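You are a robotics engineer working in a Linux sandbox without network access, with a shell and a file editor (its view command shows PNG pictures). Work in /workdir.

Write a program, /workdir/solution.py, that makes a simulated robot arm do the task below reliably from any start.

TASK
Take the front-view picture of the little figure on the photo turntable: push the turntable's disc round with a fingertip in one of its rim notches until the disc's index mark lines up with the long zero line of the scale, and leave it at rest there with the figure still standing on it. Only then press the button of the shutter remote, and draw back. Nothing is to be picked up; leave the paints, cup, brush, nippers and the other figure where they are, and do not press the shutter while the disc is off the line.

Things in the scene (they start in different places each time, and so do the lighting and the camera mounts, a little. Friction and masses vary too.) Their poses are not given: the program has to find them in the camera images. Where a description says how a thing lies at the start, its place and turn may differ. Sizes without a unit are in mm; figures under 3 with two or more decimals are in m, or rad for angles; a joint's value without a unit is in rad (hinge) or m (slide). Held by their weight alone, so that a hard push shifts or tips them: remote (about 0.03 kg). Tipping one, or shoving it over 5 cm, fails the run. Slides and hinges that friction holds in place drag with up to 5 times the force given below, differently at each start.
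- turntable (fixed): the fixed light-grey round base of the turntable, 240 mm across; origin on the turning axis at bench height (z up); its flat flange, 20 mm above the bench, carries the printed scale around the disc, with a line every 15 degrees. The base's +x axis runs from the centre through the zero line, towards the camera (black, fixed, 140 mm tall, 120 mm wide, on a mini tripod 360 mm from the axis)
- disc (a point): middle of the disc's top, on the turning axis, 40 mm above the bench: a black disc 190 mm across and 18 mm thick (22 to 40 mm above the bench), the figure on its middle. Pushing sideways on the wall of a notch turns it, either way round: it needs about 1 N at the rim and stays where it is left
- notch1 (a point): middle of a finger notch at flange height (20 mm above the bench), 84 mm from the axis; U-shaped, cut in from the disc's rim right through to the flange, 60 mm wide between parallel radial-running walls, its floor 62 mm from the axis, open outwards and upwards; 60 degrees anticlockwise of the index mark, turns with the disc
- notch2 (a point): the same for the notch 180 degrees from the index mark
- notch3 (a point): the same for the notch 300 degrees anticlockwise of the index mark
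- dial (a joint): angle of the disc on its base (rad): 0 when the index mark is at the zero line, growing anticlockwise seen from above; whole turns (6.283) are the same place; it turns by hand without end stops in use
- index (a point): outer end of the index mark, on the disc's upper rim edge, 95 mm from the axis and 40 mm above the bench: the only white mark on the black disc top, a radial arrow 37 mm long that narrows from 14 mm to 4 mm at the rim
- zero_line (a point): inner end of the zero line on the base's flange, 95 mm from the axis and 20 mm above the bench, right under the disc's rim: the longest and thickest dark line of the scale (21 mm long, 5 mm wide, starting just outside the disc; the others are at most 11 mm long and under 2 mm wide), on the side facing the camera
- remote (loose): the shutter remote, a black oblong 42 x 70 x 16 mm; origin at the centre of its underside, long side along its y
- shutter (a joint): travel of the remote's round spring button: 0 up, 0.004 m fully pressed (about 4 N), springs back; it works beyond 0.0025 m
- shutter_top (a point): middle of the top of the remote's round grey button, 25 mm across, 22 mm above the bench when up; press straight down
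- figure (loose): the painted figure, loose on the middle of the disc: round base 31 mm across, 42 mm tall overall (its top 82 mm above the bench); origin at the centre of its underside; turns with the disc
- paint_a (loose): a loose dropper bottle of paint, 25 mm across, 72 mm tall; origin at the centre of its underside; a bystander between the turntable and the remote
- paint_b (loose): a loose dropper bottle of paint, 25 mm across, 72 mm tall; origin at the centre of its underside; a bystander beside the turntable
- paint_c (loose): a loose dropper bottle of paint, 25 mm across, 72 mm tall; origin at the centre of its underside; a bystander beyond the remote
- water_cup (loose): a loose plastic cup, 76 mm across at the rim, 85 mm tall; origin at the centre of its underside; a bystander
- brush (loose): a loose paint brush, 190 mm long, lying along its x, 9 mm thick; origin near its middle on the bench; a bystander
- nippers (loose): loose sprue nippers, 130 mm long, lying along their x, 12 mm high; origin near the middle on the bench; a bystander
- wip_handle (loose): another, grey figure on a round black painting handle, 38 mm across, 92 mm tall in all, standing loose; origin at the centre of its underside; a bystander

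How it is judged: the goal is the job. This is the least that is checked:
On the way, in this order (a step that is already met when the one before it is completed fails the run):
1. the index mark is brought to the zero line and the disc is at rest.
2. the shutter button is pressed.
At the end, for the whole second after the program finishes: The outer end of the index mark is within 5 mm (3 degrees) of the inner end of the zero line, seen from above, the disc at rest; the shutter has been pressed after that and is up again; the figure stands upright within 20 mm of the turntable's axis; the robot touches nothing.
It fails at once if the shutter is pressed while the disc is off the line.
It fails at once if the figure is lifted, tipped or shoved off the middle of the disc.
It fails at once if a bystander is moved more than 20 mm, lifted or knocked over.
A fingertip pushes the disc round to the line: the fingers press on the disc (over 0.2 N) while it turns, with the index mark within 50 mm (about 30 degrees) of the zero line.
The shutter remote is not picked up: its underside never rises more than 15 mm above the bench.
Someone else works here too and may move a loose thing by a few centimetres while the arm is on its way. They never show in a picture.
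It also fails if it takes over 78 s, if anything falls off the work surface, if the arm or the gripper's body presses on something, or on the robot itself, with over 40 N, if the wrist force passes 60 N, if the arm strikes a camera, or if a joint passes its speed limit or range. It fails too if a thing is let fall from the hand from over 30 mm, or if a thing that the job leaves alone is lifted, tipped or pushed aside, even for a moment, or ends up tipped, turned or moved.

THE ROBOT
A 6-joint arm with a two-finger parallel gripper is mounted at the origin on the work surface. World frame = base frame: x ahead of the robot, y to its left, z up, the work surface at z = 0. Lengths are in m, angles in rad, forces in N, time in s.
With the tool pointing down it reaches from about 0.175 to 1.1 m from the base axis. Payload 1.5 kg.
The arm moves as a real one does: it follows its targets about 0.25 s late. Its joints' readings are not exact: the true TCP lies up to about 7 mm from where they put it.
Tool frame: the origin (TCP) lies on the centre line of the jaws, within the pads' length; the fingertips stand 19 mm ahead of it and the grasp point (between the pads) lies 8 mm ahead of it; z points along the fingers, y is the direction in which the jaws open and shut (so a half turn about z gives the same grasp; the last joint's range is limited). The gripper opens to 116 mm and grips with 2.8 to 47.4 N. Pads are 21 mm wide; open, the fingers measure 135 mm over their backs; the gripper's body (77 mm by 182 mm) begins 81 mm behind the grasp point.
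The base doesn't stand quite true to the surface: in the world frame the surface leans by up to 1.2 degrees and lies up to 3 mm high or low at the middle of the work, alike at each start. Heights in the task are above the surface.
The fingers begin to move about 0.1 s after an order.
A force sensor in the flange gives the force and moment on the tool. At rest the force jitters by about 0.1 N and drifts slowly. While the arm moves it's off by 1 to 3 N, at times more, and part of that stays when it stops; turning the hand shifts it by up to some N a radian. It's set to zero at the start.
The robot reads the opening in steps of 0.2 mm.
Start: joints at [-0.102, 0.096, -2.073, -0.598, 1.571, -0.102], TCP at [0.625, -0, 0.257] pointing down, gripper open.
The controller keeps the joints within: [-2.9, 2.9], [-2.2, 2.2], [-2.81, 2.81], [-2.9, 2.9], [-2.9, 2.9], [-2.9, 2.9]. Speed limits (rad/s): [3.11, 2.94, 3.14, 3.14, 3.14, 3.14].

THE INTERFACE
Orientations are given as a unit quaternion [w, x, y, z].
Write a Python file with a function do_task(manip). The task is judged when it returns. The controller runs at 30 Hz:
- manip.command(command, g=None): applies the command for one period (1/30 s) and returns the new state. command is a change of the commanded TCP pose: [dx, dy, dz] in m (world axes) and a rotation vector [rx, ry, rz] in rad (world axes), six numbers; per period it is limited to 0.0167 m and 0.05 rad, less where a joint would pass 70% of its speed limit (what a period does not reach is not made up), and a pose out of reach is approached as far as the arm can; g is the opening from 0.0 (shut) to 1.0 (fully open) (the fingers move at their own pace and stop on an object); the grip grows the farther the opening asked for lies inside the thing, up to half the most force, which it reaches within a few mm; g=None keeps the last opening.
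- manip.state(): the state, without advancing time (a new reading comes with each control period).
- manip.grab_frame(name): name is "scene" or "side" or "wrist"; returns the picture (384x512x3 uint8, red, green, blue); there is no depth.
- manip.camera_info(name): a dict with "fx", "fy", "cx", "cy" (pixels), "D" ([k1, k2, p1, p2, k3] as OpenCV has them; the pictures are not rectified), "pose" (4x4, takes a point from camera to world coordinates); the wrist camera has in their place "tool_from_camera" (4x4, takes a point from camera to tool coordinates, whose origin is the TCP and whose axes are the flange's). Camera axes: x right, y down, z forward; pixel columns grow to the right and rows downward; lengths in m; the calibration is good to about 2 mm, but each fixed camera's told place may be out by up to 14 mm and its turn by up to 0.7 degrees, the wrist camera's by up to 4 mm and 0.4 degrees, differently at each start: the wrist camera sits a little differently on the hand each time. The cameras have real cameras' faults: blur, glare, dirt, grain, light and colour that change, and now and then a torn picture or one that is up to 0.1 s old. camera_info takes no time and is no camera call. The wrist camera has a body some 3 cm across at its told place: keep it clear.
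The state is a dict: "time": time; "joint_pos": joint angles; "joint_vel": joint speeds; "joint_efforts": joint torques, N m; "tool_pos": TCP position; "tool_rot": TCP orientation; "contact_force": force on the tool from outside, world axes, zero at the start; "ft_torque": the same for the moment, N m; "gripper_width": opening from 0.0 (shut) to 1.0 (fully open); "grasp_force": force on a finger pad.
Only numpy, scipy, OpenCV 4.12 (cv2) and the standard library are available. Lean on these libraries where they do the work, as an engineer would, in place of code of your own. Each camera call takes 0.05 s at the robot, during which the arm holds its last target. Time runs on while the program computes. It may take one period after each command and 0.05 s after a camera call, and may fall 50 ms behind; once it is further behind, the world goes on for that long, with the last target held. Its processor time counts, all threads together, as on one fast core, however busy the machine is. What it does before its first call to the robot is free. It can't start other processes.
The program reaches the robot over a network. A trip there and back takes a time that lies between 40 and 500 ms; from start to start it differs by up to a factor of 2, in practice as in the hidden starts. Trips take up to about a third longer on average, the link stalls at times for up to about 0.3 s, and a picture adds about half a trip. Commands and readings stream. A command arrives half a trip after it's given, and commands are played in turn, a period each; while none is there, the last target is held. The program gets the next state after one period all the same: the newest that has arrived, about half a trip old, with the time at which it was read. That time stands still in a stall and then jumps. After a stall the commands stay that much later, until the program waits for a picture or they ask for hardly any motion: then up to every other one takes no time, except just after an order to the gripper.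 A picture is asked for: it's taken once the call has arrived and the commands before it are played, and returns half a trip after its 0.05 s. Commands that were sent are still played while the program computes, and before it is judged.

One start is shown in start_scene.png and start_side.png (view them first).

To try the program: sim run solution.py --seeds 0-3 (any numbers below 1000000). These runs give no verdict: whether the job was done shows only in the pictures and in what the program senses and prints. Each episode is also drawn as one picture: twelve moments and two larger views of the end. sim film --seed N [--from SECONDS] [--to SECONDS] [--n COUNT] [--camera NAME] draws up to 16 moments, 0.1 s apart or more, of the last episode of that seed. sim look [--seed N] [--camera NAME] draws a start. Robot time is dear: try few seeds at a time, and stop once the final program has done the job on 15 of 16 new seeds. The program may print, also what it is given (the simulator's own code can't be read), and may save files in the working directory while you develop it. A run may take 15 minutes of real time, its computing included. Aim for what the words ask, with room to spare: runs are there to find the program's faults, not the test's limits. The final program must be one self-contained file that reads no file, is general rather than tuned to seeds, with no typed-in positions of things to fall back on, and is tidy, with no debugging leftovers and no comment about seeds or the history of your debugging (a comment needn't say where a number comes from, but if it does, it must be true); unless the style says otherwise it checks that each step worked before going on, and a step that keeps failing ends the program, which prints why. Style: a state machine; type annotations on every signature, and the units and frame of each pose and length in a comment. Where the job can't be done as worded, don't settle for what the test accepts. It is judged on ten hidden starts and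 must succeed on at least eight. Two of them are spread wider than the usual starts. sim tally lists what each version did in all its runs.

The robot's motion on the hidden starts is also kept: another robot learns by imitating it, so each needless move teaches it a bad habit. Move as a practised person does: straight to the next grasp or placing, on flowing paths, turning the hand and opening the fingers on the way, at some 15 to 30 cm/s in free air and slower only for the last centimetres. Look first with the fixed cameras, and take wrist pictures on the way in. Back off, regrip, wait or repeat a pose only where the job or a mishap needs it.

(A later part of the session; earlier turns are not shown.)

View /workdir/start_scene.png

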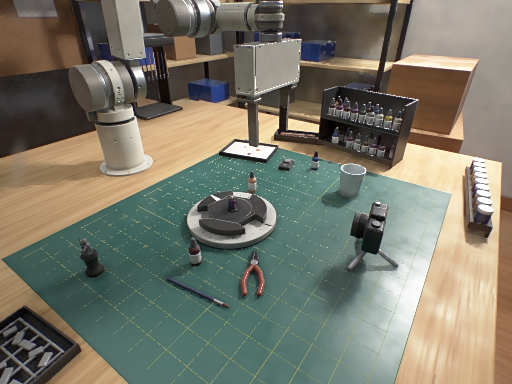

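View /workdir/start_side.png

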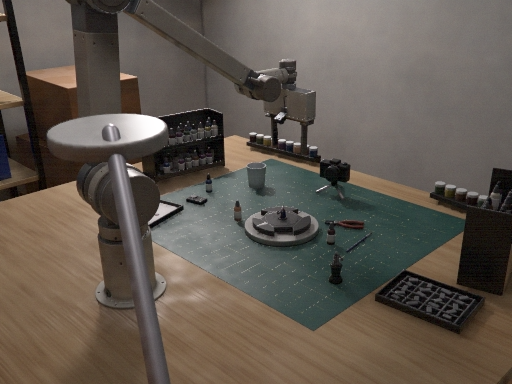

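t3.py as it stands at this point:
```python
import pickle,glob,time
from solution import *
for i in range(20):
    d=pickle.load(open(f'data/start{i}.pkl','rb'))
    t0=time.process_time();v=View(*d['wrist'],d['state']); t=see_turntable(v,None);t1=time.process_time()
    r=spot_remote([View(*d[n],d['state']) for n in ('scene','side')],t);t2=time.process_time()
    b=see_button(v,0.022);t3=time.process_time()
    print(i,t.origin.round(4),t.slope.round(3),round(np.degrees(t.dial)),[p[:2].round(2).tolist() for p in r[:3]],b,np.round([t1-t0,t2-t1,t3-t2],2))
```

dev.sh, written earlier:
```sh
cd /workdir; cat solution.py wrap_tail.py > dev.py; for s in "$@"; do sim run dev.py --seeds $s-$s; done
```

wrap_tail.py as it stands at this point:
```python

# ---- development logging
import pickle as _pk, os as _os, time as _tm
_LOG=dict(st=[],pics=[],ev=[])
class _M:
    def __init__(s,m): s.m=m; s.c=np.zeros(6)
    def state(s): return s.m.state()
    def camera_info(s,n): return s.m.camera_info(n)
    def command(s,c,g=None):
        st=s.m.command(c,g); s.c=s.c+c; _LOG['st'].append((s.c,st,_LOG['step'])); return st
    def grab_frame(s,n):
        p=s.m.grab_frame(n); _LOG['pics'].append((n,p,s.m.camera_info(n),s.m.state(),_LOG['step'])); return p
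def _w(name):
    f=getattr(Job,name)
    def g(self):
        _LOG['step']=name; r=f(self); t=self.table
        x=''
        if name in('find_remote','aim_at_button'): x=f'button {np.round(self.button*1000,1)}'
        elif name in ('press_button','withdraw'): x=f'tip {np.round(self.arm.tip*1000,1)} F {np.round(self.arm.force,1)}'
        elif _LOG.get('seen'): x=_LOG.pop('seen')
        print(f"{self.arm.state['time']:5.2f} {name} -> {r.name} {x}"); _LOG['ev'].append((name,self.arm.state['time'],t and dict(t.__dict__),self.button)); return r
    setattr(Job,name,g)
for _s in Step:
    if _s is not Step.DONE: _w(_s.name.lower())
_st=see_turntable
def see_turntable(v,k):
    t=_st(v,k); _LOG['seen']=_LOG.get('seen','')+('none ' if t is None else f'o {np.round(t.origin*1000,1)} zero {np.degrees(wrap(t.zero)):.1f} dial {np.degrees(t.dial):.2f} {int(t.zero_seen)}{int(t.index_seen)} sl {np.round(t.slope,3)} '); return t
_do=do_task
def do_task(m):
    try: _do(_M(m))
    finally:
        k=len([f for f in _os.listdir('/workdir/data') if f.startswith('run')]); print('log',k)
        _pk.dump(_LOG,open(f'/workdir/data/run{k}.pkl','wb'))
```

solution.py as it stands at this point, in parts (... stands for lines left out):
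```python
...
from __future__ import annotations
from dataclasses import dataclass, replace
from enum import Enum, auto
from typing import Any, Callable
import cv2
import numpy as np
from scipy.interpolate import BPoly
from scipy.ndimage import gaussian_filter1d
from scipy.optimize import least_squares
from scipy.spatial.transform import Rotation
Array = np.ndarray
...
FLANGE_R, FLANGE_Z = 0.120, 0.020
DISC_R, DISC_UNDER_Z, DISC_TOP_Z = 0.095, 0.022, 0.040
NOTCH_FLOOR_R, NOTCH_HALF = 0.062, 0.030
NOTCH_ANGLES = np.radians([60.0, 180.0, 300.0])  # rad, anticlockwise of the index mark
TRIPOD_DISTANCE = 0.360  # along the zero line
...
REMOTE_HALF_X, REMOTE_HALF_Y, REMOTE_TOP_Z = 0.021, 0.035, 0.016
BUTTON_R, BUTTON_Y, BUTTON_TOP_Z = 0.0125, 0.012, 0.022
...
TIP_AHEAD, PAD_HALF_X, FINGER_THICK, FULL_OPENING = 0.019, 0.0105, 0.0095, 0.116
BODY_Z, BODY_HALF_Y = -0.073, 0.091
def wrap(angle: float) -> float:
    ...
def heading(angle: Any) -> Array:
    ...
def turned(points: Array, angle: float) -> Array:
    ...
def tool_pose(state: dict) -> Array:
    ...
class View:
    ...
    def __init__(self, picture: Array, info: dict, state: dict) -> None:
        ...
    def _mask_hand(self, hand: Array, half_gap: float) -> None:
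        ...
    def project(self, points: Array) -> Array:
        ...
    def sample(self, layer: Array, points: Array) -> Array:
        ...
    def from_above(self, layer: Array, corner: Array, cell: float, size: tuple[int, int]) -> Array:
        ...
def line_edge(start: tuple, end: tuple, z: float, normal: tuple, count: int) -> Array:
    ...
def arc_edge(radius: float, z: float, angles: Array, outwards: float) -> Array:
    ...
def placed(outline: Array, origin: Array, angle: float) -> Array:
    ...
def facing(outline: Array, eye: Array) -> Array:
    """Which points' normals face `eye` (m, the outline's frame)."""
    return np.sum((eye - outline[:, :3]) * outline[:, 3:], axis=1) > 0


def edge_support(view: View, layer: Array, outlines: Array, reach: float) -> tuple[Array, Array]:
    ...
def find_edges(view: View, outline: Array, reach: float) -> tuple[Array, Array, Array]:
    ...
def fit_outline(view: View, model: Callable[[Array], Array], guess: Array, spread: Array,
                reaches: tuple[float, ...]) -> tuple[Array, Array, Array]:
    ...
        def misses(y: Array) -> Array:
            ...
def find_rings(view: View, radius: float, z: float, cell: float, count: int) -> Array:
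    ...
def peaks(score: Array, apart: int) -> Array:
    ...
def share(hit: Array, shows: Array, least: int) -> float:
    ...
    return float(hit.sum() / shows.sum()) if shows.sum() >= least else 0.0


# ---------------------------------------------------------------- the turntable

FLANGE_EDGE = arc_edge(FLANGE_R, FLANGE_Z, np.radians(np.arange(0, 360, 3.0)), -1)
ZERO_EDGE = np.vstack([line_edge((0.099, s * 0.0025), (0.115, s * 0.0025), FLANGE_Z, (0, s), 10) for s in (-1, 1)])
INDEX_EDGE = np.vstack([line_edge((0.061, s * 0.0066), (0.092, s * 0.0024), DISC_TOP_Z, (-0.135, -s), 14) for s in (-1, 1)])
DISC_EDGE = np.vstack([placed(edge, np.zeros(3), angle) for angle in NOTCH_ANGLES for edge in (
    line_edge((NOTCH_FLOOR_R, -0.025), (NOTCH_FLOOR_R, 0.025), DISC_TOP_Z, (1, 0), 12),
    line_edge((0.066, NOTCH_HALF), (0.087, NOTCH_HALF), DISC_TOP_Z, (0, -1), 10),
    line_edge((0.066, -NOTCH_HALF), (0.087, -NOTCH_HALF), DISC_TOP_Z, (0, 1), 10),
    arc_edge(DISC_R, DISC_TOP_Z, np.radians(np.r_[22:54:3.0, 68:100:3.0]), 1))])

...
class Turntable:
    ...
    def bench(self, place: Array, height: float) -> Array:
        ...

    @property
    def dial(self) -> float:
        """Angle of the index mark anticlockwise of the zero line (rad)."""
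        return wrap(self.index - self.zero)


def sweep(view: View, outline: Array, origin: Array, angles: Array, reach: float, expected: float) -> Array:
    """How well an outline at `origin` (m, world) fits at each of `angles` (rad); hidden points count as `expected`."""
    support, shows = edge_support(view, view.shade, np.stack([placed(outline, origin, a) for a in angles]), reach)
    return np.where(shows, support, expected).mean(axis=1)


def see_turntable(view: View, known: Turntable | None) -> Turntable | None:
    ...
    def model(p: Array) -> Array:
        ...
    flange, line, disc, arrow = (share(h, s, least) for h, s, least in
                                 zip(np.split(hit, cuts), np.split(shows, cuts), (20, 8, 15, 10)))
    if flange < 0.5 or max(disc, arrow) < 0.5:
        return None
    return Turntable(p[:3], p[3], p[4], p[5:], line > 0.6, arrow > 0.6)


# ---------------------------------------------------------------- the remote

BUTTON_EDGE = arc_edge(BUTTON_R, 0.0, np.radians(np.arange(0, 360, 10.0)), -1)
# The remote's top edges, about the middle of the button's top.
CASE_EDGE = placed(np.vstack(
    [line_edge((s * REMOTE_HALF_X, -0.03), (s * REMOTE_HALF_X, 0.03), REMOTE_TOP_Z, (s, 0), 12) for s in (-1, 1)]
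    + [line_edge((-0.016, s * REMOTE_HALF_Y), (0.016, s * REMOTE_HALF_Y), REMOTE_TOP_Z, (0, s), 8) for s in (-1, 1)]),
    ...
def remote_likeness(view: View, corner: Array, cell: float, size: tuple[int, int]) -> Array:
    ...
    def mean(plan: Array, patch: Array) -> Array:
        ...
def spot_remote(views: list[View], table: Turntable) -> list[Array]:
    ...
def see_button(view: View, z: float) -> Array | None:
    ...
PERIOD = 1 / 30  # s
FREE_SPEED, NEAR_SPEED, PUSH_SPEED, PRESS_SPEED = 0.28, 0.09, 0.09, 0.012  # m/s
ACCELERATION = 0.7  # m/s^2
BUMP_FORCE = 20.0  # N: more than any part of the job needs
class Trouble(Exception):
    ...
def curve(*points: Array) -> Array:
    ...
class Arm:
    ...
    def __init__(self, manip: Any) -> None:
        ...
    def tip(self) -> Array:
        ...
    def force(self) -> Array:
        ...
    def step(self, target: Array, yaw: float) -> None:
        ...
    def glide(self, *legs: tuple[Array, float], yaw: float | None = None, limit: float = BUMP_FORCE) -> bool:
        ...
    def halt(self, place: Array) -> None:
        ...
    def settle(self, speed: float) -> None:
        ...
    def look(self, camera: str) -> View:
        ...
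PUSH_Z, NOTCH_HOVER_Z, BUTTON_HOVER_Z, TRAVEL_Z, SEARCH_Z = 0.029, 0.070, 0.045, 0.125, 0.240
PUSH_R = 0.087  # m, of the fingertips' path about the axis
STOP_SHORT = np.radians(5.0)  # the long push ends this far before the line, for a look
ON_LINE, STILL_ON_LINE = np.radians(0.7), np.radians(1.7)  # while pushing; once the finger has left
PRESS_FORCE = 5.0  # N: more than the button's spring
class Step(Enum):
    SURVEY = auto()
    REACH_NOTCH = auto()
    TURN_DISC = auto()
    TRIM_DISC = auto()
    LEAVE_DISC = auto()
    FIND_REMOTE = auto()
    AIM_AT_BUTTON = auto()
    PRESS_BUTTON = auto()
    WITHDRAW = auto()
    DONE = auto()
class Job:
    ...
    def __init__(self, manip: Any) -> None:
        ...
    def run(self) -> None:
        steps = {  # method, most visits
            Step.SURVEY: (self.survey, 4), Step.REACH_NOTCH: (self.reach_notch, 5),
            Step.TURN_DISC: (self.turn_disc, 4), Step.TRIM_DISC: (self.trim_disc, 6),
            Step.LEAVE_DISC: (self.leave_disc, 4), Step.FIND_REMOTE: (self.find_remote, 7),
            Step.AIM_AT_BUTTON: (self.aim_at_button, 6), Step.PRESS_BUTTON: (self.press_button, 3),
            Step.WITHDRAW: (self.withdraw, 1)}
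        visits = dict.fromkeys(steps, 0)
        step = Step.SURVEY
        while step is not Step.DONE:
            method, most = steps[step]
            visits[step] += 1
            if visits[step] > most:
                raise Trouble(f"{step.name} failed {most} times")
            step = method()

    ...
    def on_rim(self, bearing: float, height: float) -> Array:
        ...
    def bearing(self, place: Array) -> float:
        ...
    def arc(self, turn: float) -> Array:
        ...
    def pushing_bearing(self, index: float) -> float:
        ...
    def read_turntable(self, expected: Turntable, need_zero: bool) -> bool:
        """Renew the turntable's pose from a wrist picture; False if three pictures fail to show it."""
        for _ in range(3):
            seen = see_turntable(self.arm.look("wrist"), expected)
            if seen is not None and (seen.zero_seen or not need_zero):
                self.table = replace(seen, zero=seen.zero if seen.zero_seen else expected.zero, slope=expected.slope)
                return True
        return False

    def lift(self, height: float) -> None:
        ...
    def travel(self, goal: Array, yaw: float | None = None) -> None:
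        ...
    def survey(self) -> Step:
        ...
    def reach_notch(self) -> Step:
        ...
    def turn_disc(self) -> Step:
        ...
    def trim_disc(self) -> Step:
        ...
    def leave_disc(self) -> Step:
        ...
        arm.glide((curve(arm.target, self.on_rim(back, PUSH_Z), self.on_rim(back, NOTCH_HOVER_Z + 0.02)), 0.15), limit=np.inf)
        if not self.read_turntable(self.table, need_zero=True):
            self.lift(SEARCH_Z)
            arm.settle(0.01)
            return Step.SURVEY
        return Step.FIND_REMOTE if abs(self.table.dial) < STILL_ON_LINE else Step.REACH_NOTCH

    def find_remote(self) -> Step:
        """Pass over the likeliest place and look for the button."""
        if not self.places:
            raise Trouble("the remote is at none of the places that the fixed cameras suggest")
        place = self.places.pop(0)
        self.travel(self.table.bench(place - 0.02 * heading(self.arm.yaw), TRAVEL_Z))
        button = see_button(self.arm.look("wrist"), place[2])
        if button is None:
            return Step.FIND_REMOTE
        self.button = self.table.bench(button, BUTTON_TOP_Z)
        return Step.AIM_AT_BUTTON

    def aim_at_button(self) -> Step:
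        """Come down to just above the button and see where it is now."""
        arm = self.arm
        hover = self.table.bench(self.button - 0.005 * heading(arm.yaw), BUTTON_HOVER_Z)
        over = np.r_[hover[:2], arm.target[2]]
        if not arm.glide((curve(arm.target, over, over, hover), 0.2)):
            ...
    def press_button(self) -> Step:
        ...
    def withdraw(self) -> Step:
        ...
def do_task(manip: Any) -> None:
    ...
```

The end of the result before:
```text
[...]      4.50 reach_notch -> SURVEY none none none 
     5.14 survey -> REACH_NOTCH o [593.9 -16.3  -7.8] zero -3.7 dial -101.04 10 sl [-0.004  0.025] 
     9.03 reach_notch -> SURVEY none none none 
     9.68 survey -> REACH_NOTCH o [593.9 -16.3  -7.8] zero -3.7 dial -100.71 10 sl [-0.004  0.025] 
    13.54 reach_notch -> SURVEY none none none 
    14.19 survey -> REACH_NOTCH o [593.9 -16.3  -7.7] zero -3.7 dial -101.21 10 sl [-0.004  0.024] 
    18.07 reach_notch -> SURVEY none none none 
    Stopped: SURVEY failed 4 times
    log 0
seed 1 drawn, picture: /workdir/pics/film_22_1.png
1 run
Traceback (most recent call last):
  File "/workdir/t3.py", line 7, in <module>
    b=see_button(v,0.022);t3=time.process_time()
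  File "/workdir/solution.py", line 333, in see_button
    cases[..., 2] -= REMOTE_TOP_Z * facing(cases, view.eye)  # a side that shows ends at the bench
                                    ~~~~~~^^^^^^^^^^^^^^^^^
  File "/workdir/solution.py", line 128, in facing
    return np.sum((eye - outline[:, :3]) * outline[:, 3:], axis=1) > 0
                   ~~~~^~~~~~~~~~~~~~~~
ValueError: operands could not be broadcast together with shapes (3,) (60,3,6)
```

```bash
cd /workdir; sed -i 's/return np.sum((eye - outline\[:, :3\]) \* outline\[:, 3:\], axis=1) > 0/return np.sum((eye - outline[..., :3]) * outline[..., 3:], axis=-1) > 0/' solution.py; python3 t3.py
cat > show.py <<'E'
import pickle,sys,numpy as np,cv2
import solution as S
from solution import *
last={}
_f=S.fit_outline
def f(view,model,*a):
    r=_f(view,model,*a); last.update(out=model(r[0]),hit=r[1],shows=r[2]); return r
S.fit_outline=f
def draw(v,pic,txt):
    im=(pic[...,::-1]*(0.7+0.3*v.clear[...,None])).astype(np.uint8).copy()
    if last:
      for u,h,s in zip(v.project(last['out'][:,:3]),last['hit'],last['shows']):
        if np.abs(u).max()<2000: cv2.circle(im,tuple(np.round(u).astype(int).tolist()),1,(0,255,0) if h else (0,0,255) if s else (255,0,0),-1)
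    cv2.putText(im,txt,(5,378),0,0.5,(0,255,255),1); last.clear(); return im
T=[]
for k in sys.argv[1:]:
    L=pickle.load(open(f'data/run{k}.pkl','rb'))
    for n,p,info,st,step in L['pics']:
        if n!='wrist' or step=='survey': continue
        v=View(p,info,st)
        ev=[e for e in L['ev'] if e[1]<st['time']][-1]; t=Turntable(**ev[2])
        if step in('find_remote','aim_at_button'): r=see_button(v,t.bench(st['tool_pos'],0.022)[2]); r=r if r is None else r.round(4)
        else: r=see_turntable(v,t); r=r and round(np.degrees(r.dial),2)
        T.append(draw(v,p,f'{k} {step} {r}'))
W=int(__import__('os').environ.get('W',5))
T=T[:20]
T+=[T[0]*0]*(-len(T)%W)
cv2.imwrite('a.png',np.vstack([np.hstack(T[i:i+W]) for i in range(0,len(T),W)]))
E
W=3 python3 show.py 0; python3 -c "
import cv2;a=cv2.imread('/workdir/a.png');cv2.imwrite('/workdir/a.png',cv2.resize(a[:384,:1024],None,fx=2,fy=2))"
```

View /workdir/a.png

```text
0 [ 0.5256 -0.0969 -0.0104] [-0.019  0.021] 113 [[0.47, 0.33], [0.35, 0.32], [0.66, 0.32]] None [0.04 0.09 0.03]
1 [ 0.5924 -0.0175 -0.0081] [-0.015  0.028] -100 [[0.57, 0.32], [0.38, 0.29], [0.73, 0.28]] None [0.04 0.09 0.03]
2 [ 0.5526  0.0193 -0.0075] [-0.003  0.021] 107 [[0.5, 0.34], [0.73, 0.26], [0.2, -0.18]] None [0.03 0.09 0.03]
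3 [ 0.6048  0.0097 -0.0056] [0.004 0.028] 127 [[0.52, 0.33], [0.65, 0.22], [0.38, 0.29]] None [0.03 0.08 0.03]
4 [ 0.5068 -0.0374 -0.0108] [-0.013  0.02 ] -126 [[0.47, 0.36], [0.37, 0.32], [0.67, 0.31]] None [0.03 0.08 0.03]
5 [ 0.5154 -0.019  -0.0106] [-0.015  0.024] 118 [[0.5, 0.24], [0.73, 0.25], [0.2, 0.43]] [0.5028745  0.24071237 0.022     ] [0.03 0.08 0.03]
6 [ 0.5369  0.0485 -0.0034] [-0.011  0.021] 62 [[0.49, 0.38], [0.2, 0.02], [0.85, 0.33]] None [0.03 0.08 0.03]
7 [ 0.5461 -0.0105 -0.0072] [-0.021  0.019] 76 [[0.5, 0.33], [0.66, 0.33], [0.38, 0.34]] None [0.03 0.08 0.03]
8 [ 0.5529 -0.0055 -0.0076] [-0.017  0.014] 105 [[0.55, 0.3], [0.4, 0.29], [0.5, 0.17]] None [0.04 0.08 0.03]
9 [ 0.5206 -0.0227 -0.0072] [-0.002  0.026] 145 [[0.55, 0.36], [0.71, 0.26], [0.33, 0.32]] None [0.03 0.08 0.03]
10 [ 0.5692 -0.0978 -0.012 ] [-0.016  0.027] -85 [[0.54, 0.33], [0.39, 0.34], [0.8, 0.26]] None [0.04 0.08 0.03]
11 [ 0.5656  0.0531 -0.0081] [-0.013  0.017] -150 [[0.5, 0.34], [0.2, 0.05], [0.2, 0.43]] None [0.03 0.08 0.03]
12 [ 0.5121  0.1115 -0.0019] [-0.012  0.027] 52 [[0.57, -0.1], [0.4, -0.32], [0.3, 0.29]] None [0.03 0.08 0.03]
13 [ 0.5595 -0.0907 -0.008 ] [-0.009  0.017] 145 [[0.55, 0.26], [0.62, -0.31], [0.28, 0.28]] None [0.04 0.08 0.03]
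14 [ 0.5823 -0.0704 -0.0087] [-0.003  0.029] 94 [[0.49, 0.34], [0.29, 0.3], [0.74, 0.6]] [0.50874157 0.0826066  0.022     ] [0.03 0.08 0.03]
15 [ 0.5242  0.1069 -0.0018] [-0.02  0.03] 171 [[0.52, 0.35], [0.39, 0.31], [0.44, -0.34]] None [0.04 0.08 0.03]
16 [ 0.5471  0.0567 -0.0042] [-0.011  0.013] 78 [[0.49, 0.34], [0.34, 0.3], [0.46, -0.34]] None [0.03 0.07 0.03]
17 [ 0.5543 -0.0895 -0.0071] [-0.014  0.019] -137 [[0.73, 0.25], [0.54, 0.4], [0.38, 0.31]] None [0.04 0.09 0.03]
18 [ 0.5875 -0.023  -0.006 ] [-0.013  0.031] 75 [[0.55, 0.39], [0.41, 0.34], [0.68, -0.22]] None [0.04 0.09 0.03]
19 [ 0.6095  0.0298 -0.0075] [-0.004  0.023] 76 [[0.52, 0.28], [0.38, 0.33], [0.68, -0.18]] [0.53999024 0.27253616 0.022     ] [0.03 0.08 0.03]
```

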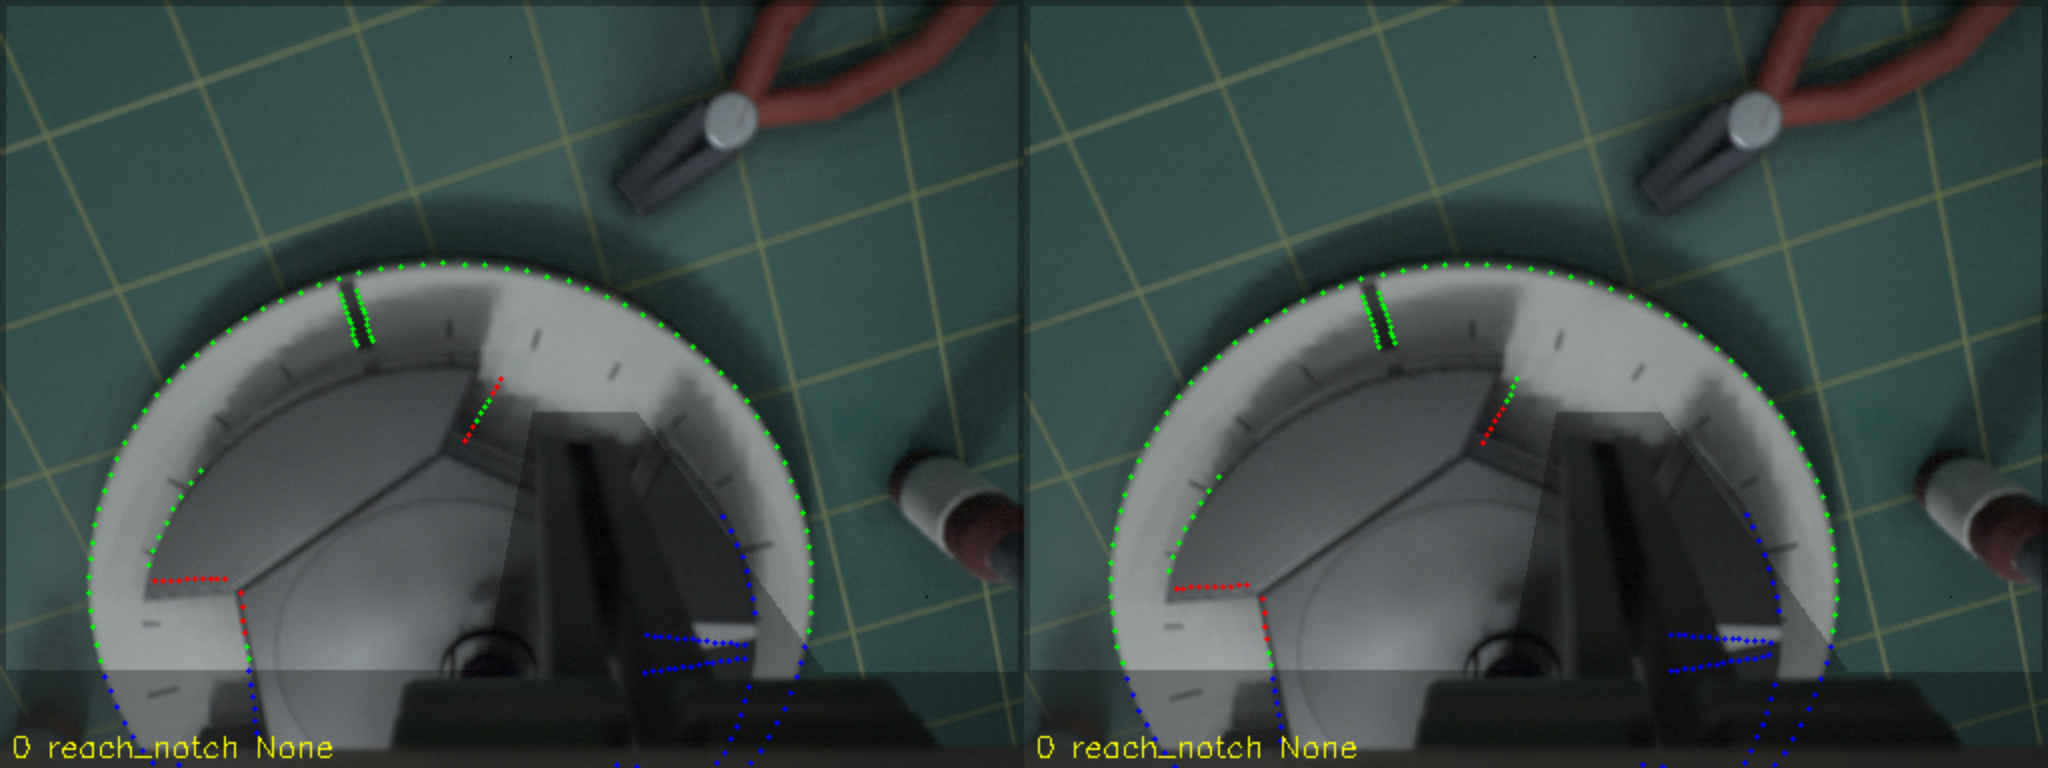

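```bash
cd /workdir; python3 - <<'E'
s=open('solution.py').read()
a=s.index("def sweep("); b=s.index("# ---------------------------------------------------------------- the remote")
s=s[:a]+'''def sweep(view: View, outline: Array, origin: Array, angles: Array, walls: bool = False) -> Array:
    """How well an outline at `origin` (m, world) fits at each of `angles` (rad); 0 where the picture doesn't tell."""
    outlines = np.stack([placed(outline, origin, angle) for angle in angles])
    support, shows = edge_support(view, 0.5 * view.shade, outlines, 0.0015)
    if walls:
        shows &= ~facing(outlines, view.eye)
    return np.mean(shows * (support - 0.15), axis=1)


def see_turntable(view: View, known: Turntable | None) -> Turntable | None:
    """The turntable in a wrist picture, or None. What the picture doesn't show is taken from `known`, if given."""
    origins = find_rings(view, FLANGE_R, FLANGE_Z, 0.003, 1) - (0, 0, FLANGE_Z) if known is None else [known.origin]
    if len(origins) == 0:
        return None
    origin, _, _ = fit_outline(view, lambda p: placed(FLANGE_EDGE, p, 0.0), origins[0],
                               np.array([0.01, 0.01, 0.004]), (0.010, 0.004))
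    if known is None:
        zeros = indices = np.radians(np.arange(0, 360, 1.0))
    else:
        zeros = known.zero + np.radians(np.arange(-4, 4.1, 0.5))
        indices = known.index + np.radians(np.arange(-15, 15.1, 0.5))
    zero = zeros[np.argmax(sweep(view, ZERO_EDGE, origin, zeros))]
    # A wall of the disc that faces the camera merges with its shadow, so such walls are left out.
    index = indices[np.argmax(3 * sweep(view, DISC_EDGE, origin, indices, walls=True)
                              + sweep(view, INDEX_EDGE, origin, indices))]
    parts = (FLANGE_EDGE, ZERO_EDGE, DISC_EDGE[~facing(placed(DISC_EDGE, origin, index), view.eye)], INDEX_EDGE)

    def model(p: Array) -> Array:
        """p: origin (m, world), headings of zero line and index mark (rad), slope of the bench along x and y."""
        outline = np.vstack([placed(part, p[:3], angle) for part, angle in zip(parts, (0.0, p[3], p[4], p[4]))])
        outline[:, 2] += (outline[:, :2] - p[:2]) @ p[5:]
        return outline

    slope, slope_spread = (np.zeros(2), 0.012) if known is None else (known.slope, 0.002)
    p, hit, shows = fit_outline(view, model, np.r_[origin, zero, index, slope],
                                np.array([0.01, 0.01, 0.01, 0.1, 0.1, slope_spread, slope_spread]), (0.004, 0.0024))
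    cuts = np.cumsum([len(part) for part in parts])[:-1]
    flange, line, disc, mark = (share(h, s, least) > 0.55 for h, s, least in
                                zip(np.split(hit, cuts), np.split(shows, cuts), (20, 8, 25, 14)))
    if known is None:
        return Turntable(p[:3], p[3], p[4], p[5:], line, mark) if flange and (disc or mark) else None
    if not flange:
        return None
    return Turntable(p[:3], p[3] if line else known.zero, p[4] if disc or mark else known.index, slope, line, mark)


'''+s[b:]
s=s.replace("(0.135, -s), 14)","XX").replace("(-0.135, -s), 14)","(-0.135, -s), 24)")
s=s.replace("""            if seen is not None and (seen.zero_seen or not need_zero):
                self.table = replace(seen, zero=seen.zero if seen.zero_seen else expected.zero, slope=expected.slope)
""","""            if seen is not None and (seen.zero_seen and seen.index_seen or not need_zero):
                self.table = seen
""")
open('solution.py','w').write(s)
E
python3 t3.py | cut -c1-60;  bash dev.sh 1; W=3 python3 show.py 1
```

View /workdir/a.png

```text
0 [ 0.5255 -0.097  -0.0106] [-0.019  0.021] 113 [[0.47, 0.33
1 [ 0.5924 -0.0175 -0.0081] [-0.015  0.029] -100 [[0.57, 0.3
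2 [ 0.5525  0.0193 -0.0076] [-0.002  0.023] 107 [[0.5, 0.34]
3 [ 0.6047  0.0097 -0.0056] [0.004 0.028] 127 [[0.52, 0.33],
4 [ 0.5067 -0.0374 -0.0109] [-0.013  0.02 ] -126 [[0.47, 0.3
5 [ 0.5153 -0.019  -0.0106] [-0.014  0.024] 118 [[0.5, 0.24]
6 [ 0.5369  0.0485 -0.0035] [-0.011  0.021] 62 [[0.49, 0.38]
7 [ 0.546  -0.0105 -0.0072] [-0.02   0.019] 76 [[0.5, 0.33],
8 [ 0.5528 -0.0055 -0.0076] [-0.015  0.014] 105 [[0.55, 0.3]
9 [ 0.5205 -0.0227 -0.0073] [-0.002  0.025] 145 [[0.55, 0.36
10 [ 0.5691 -0.0978 -0.012 ] [-0.017  0.027] -85 [[0.54, 0.3
11 [ 0.5655  0.0532 -0.0082] [-0.013  0.017] -150 [[0.5, 0.3
12 [ 0.5121  0.1115 -0.0019] [-0.012  0.027] 52 [[0.57, -0.1
13 [ 0.5593 -0.0908 -0.0082] [-0.008  0.018] 145 [[0.55, 0.2
14 [ 0.5823 -0.0704 -0.0087] [-0.003  0.029] 94 [[0.49, 0.34
15 [ 0.5242  0.1069 -0.0018] [-0.02  0.03] 171 [[0.52, 0.35]
16 [ 0.5471  0.0567 -0.0042] [-0.012  0.013] 78 [[0.49, 0.34
17 [ 0.5543 -0.0895 -0.0071] [-0.014  0.02 ] -137 [[0.73, 0.
18 [ 0.5874 -0.023  -0.006 ] [-0.013  0.031] 75 [[0.55, 0.39
19 [ 0.6095  0.0298 -0.0075] [-0.004  0.023] 76 [[0.52, 0.28
seed 1: ran (14.82 s, 0.11 s of it while the program computed)
  peaks (forces smoothed over 0.04 s; joint_speed as a share of its limit): {'wrist_N': 7.84, 'joint_speed': 0.17}
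  printed:
     0.57 survey -> REACH_NOTCH o [592.4 -17.5  -8.1] zero -3.6 dial -99.77 11 sl [-0.014  0.029] 
     2.48 reach_notch -> TURN_DISC o [594.2 -17.1  -8.2] zero -3.7 dial -99.17 10 sl [-0.014  0.029] 
     4.85 turn_disc -> TRIM_DISC 
     6.09 trim_disc -> LEAVE_DISC o [593.5 -18.   -6.7] zero -3.6 dial -5.28 11 sl [-0.014  0.029] 
     7.38 leave_disc -> FIND_REMOTE o [595.4 -18.9   3. ] zero -3.5 dial 0.31 11 sl [-0.014  0.029] 
     9.18 find_remote -> AIM_AT_BUTTON button [565.5 365.6  36.4]
    10.69 aim_at_button -> PRESS_BUTTON button [574.  355.5  36.4]
    Stopped: no button
    log 1
seed 1 drawn, picture: /workdir/pics/film_23_1.png
1 run
```

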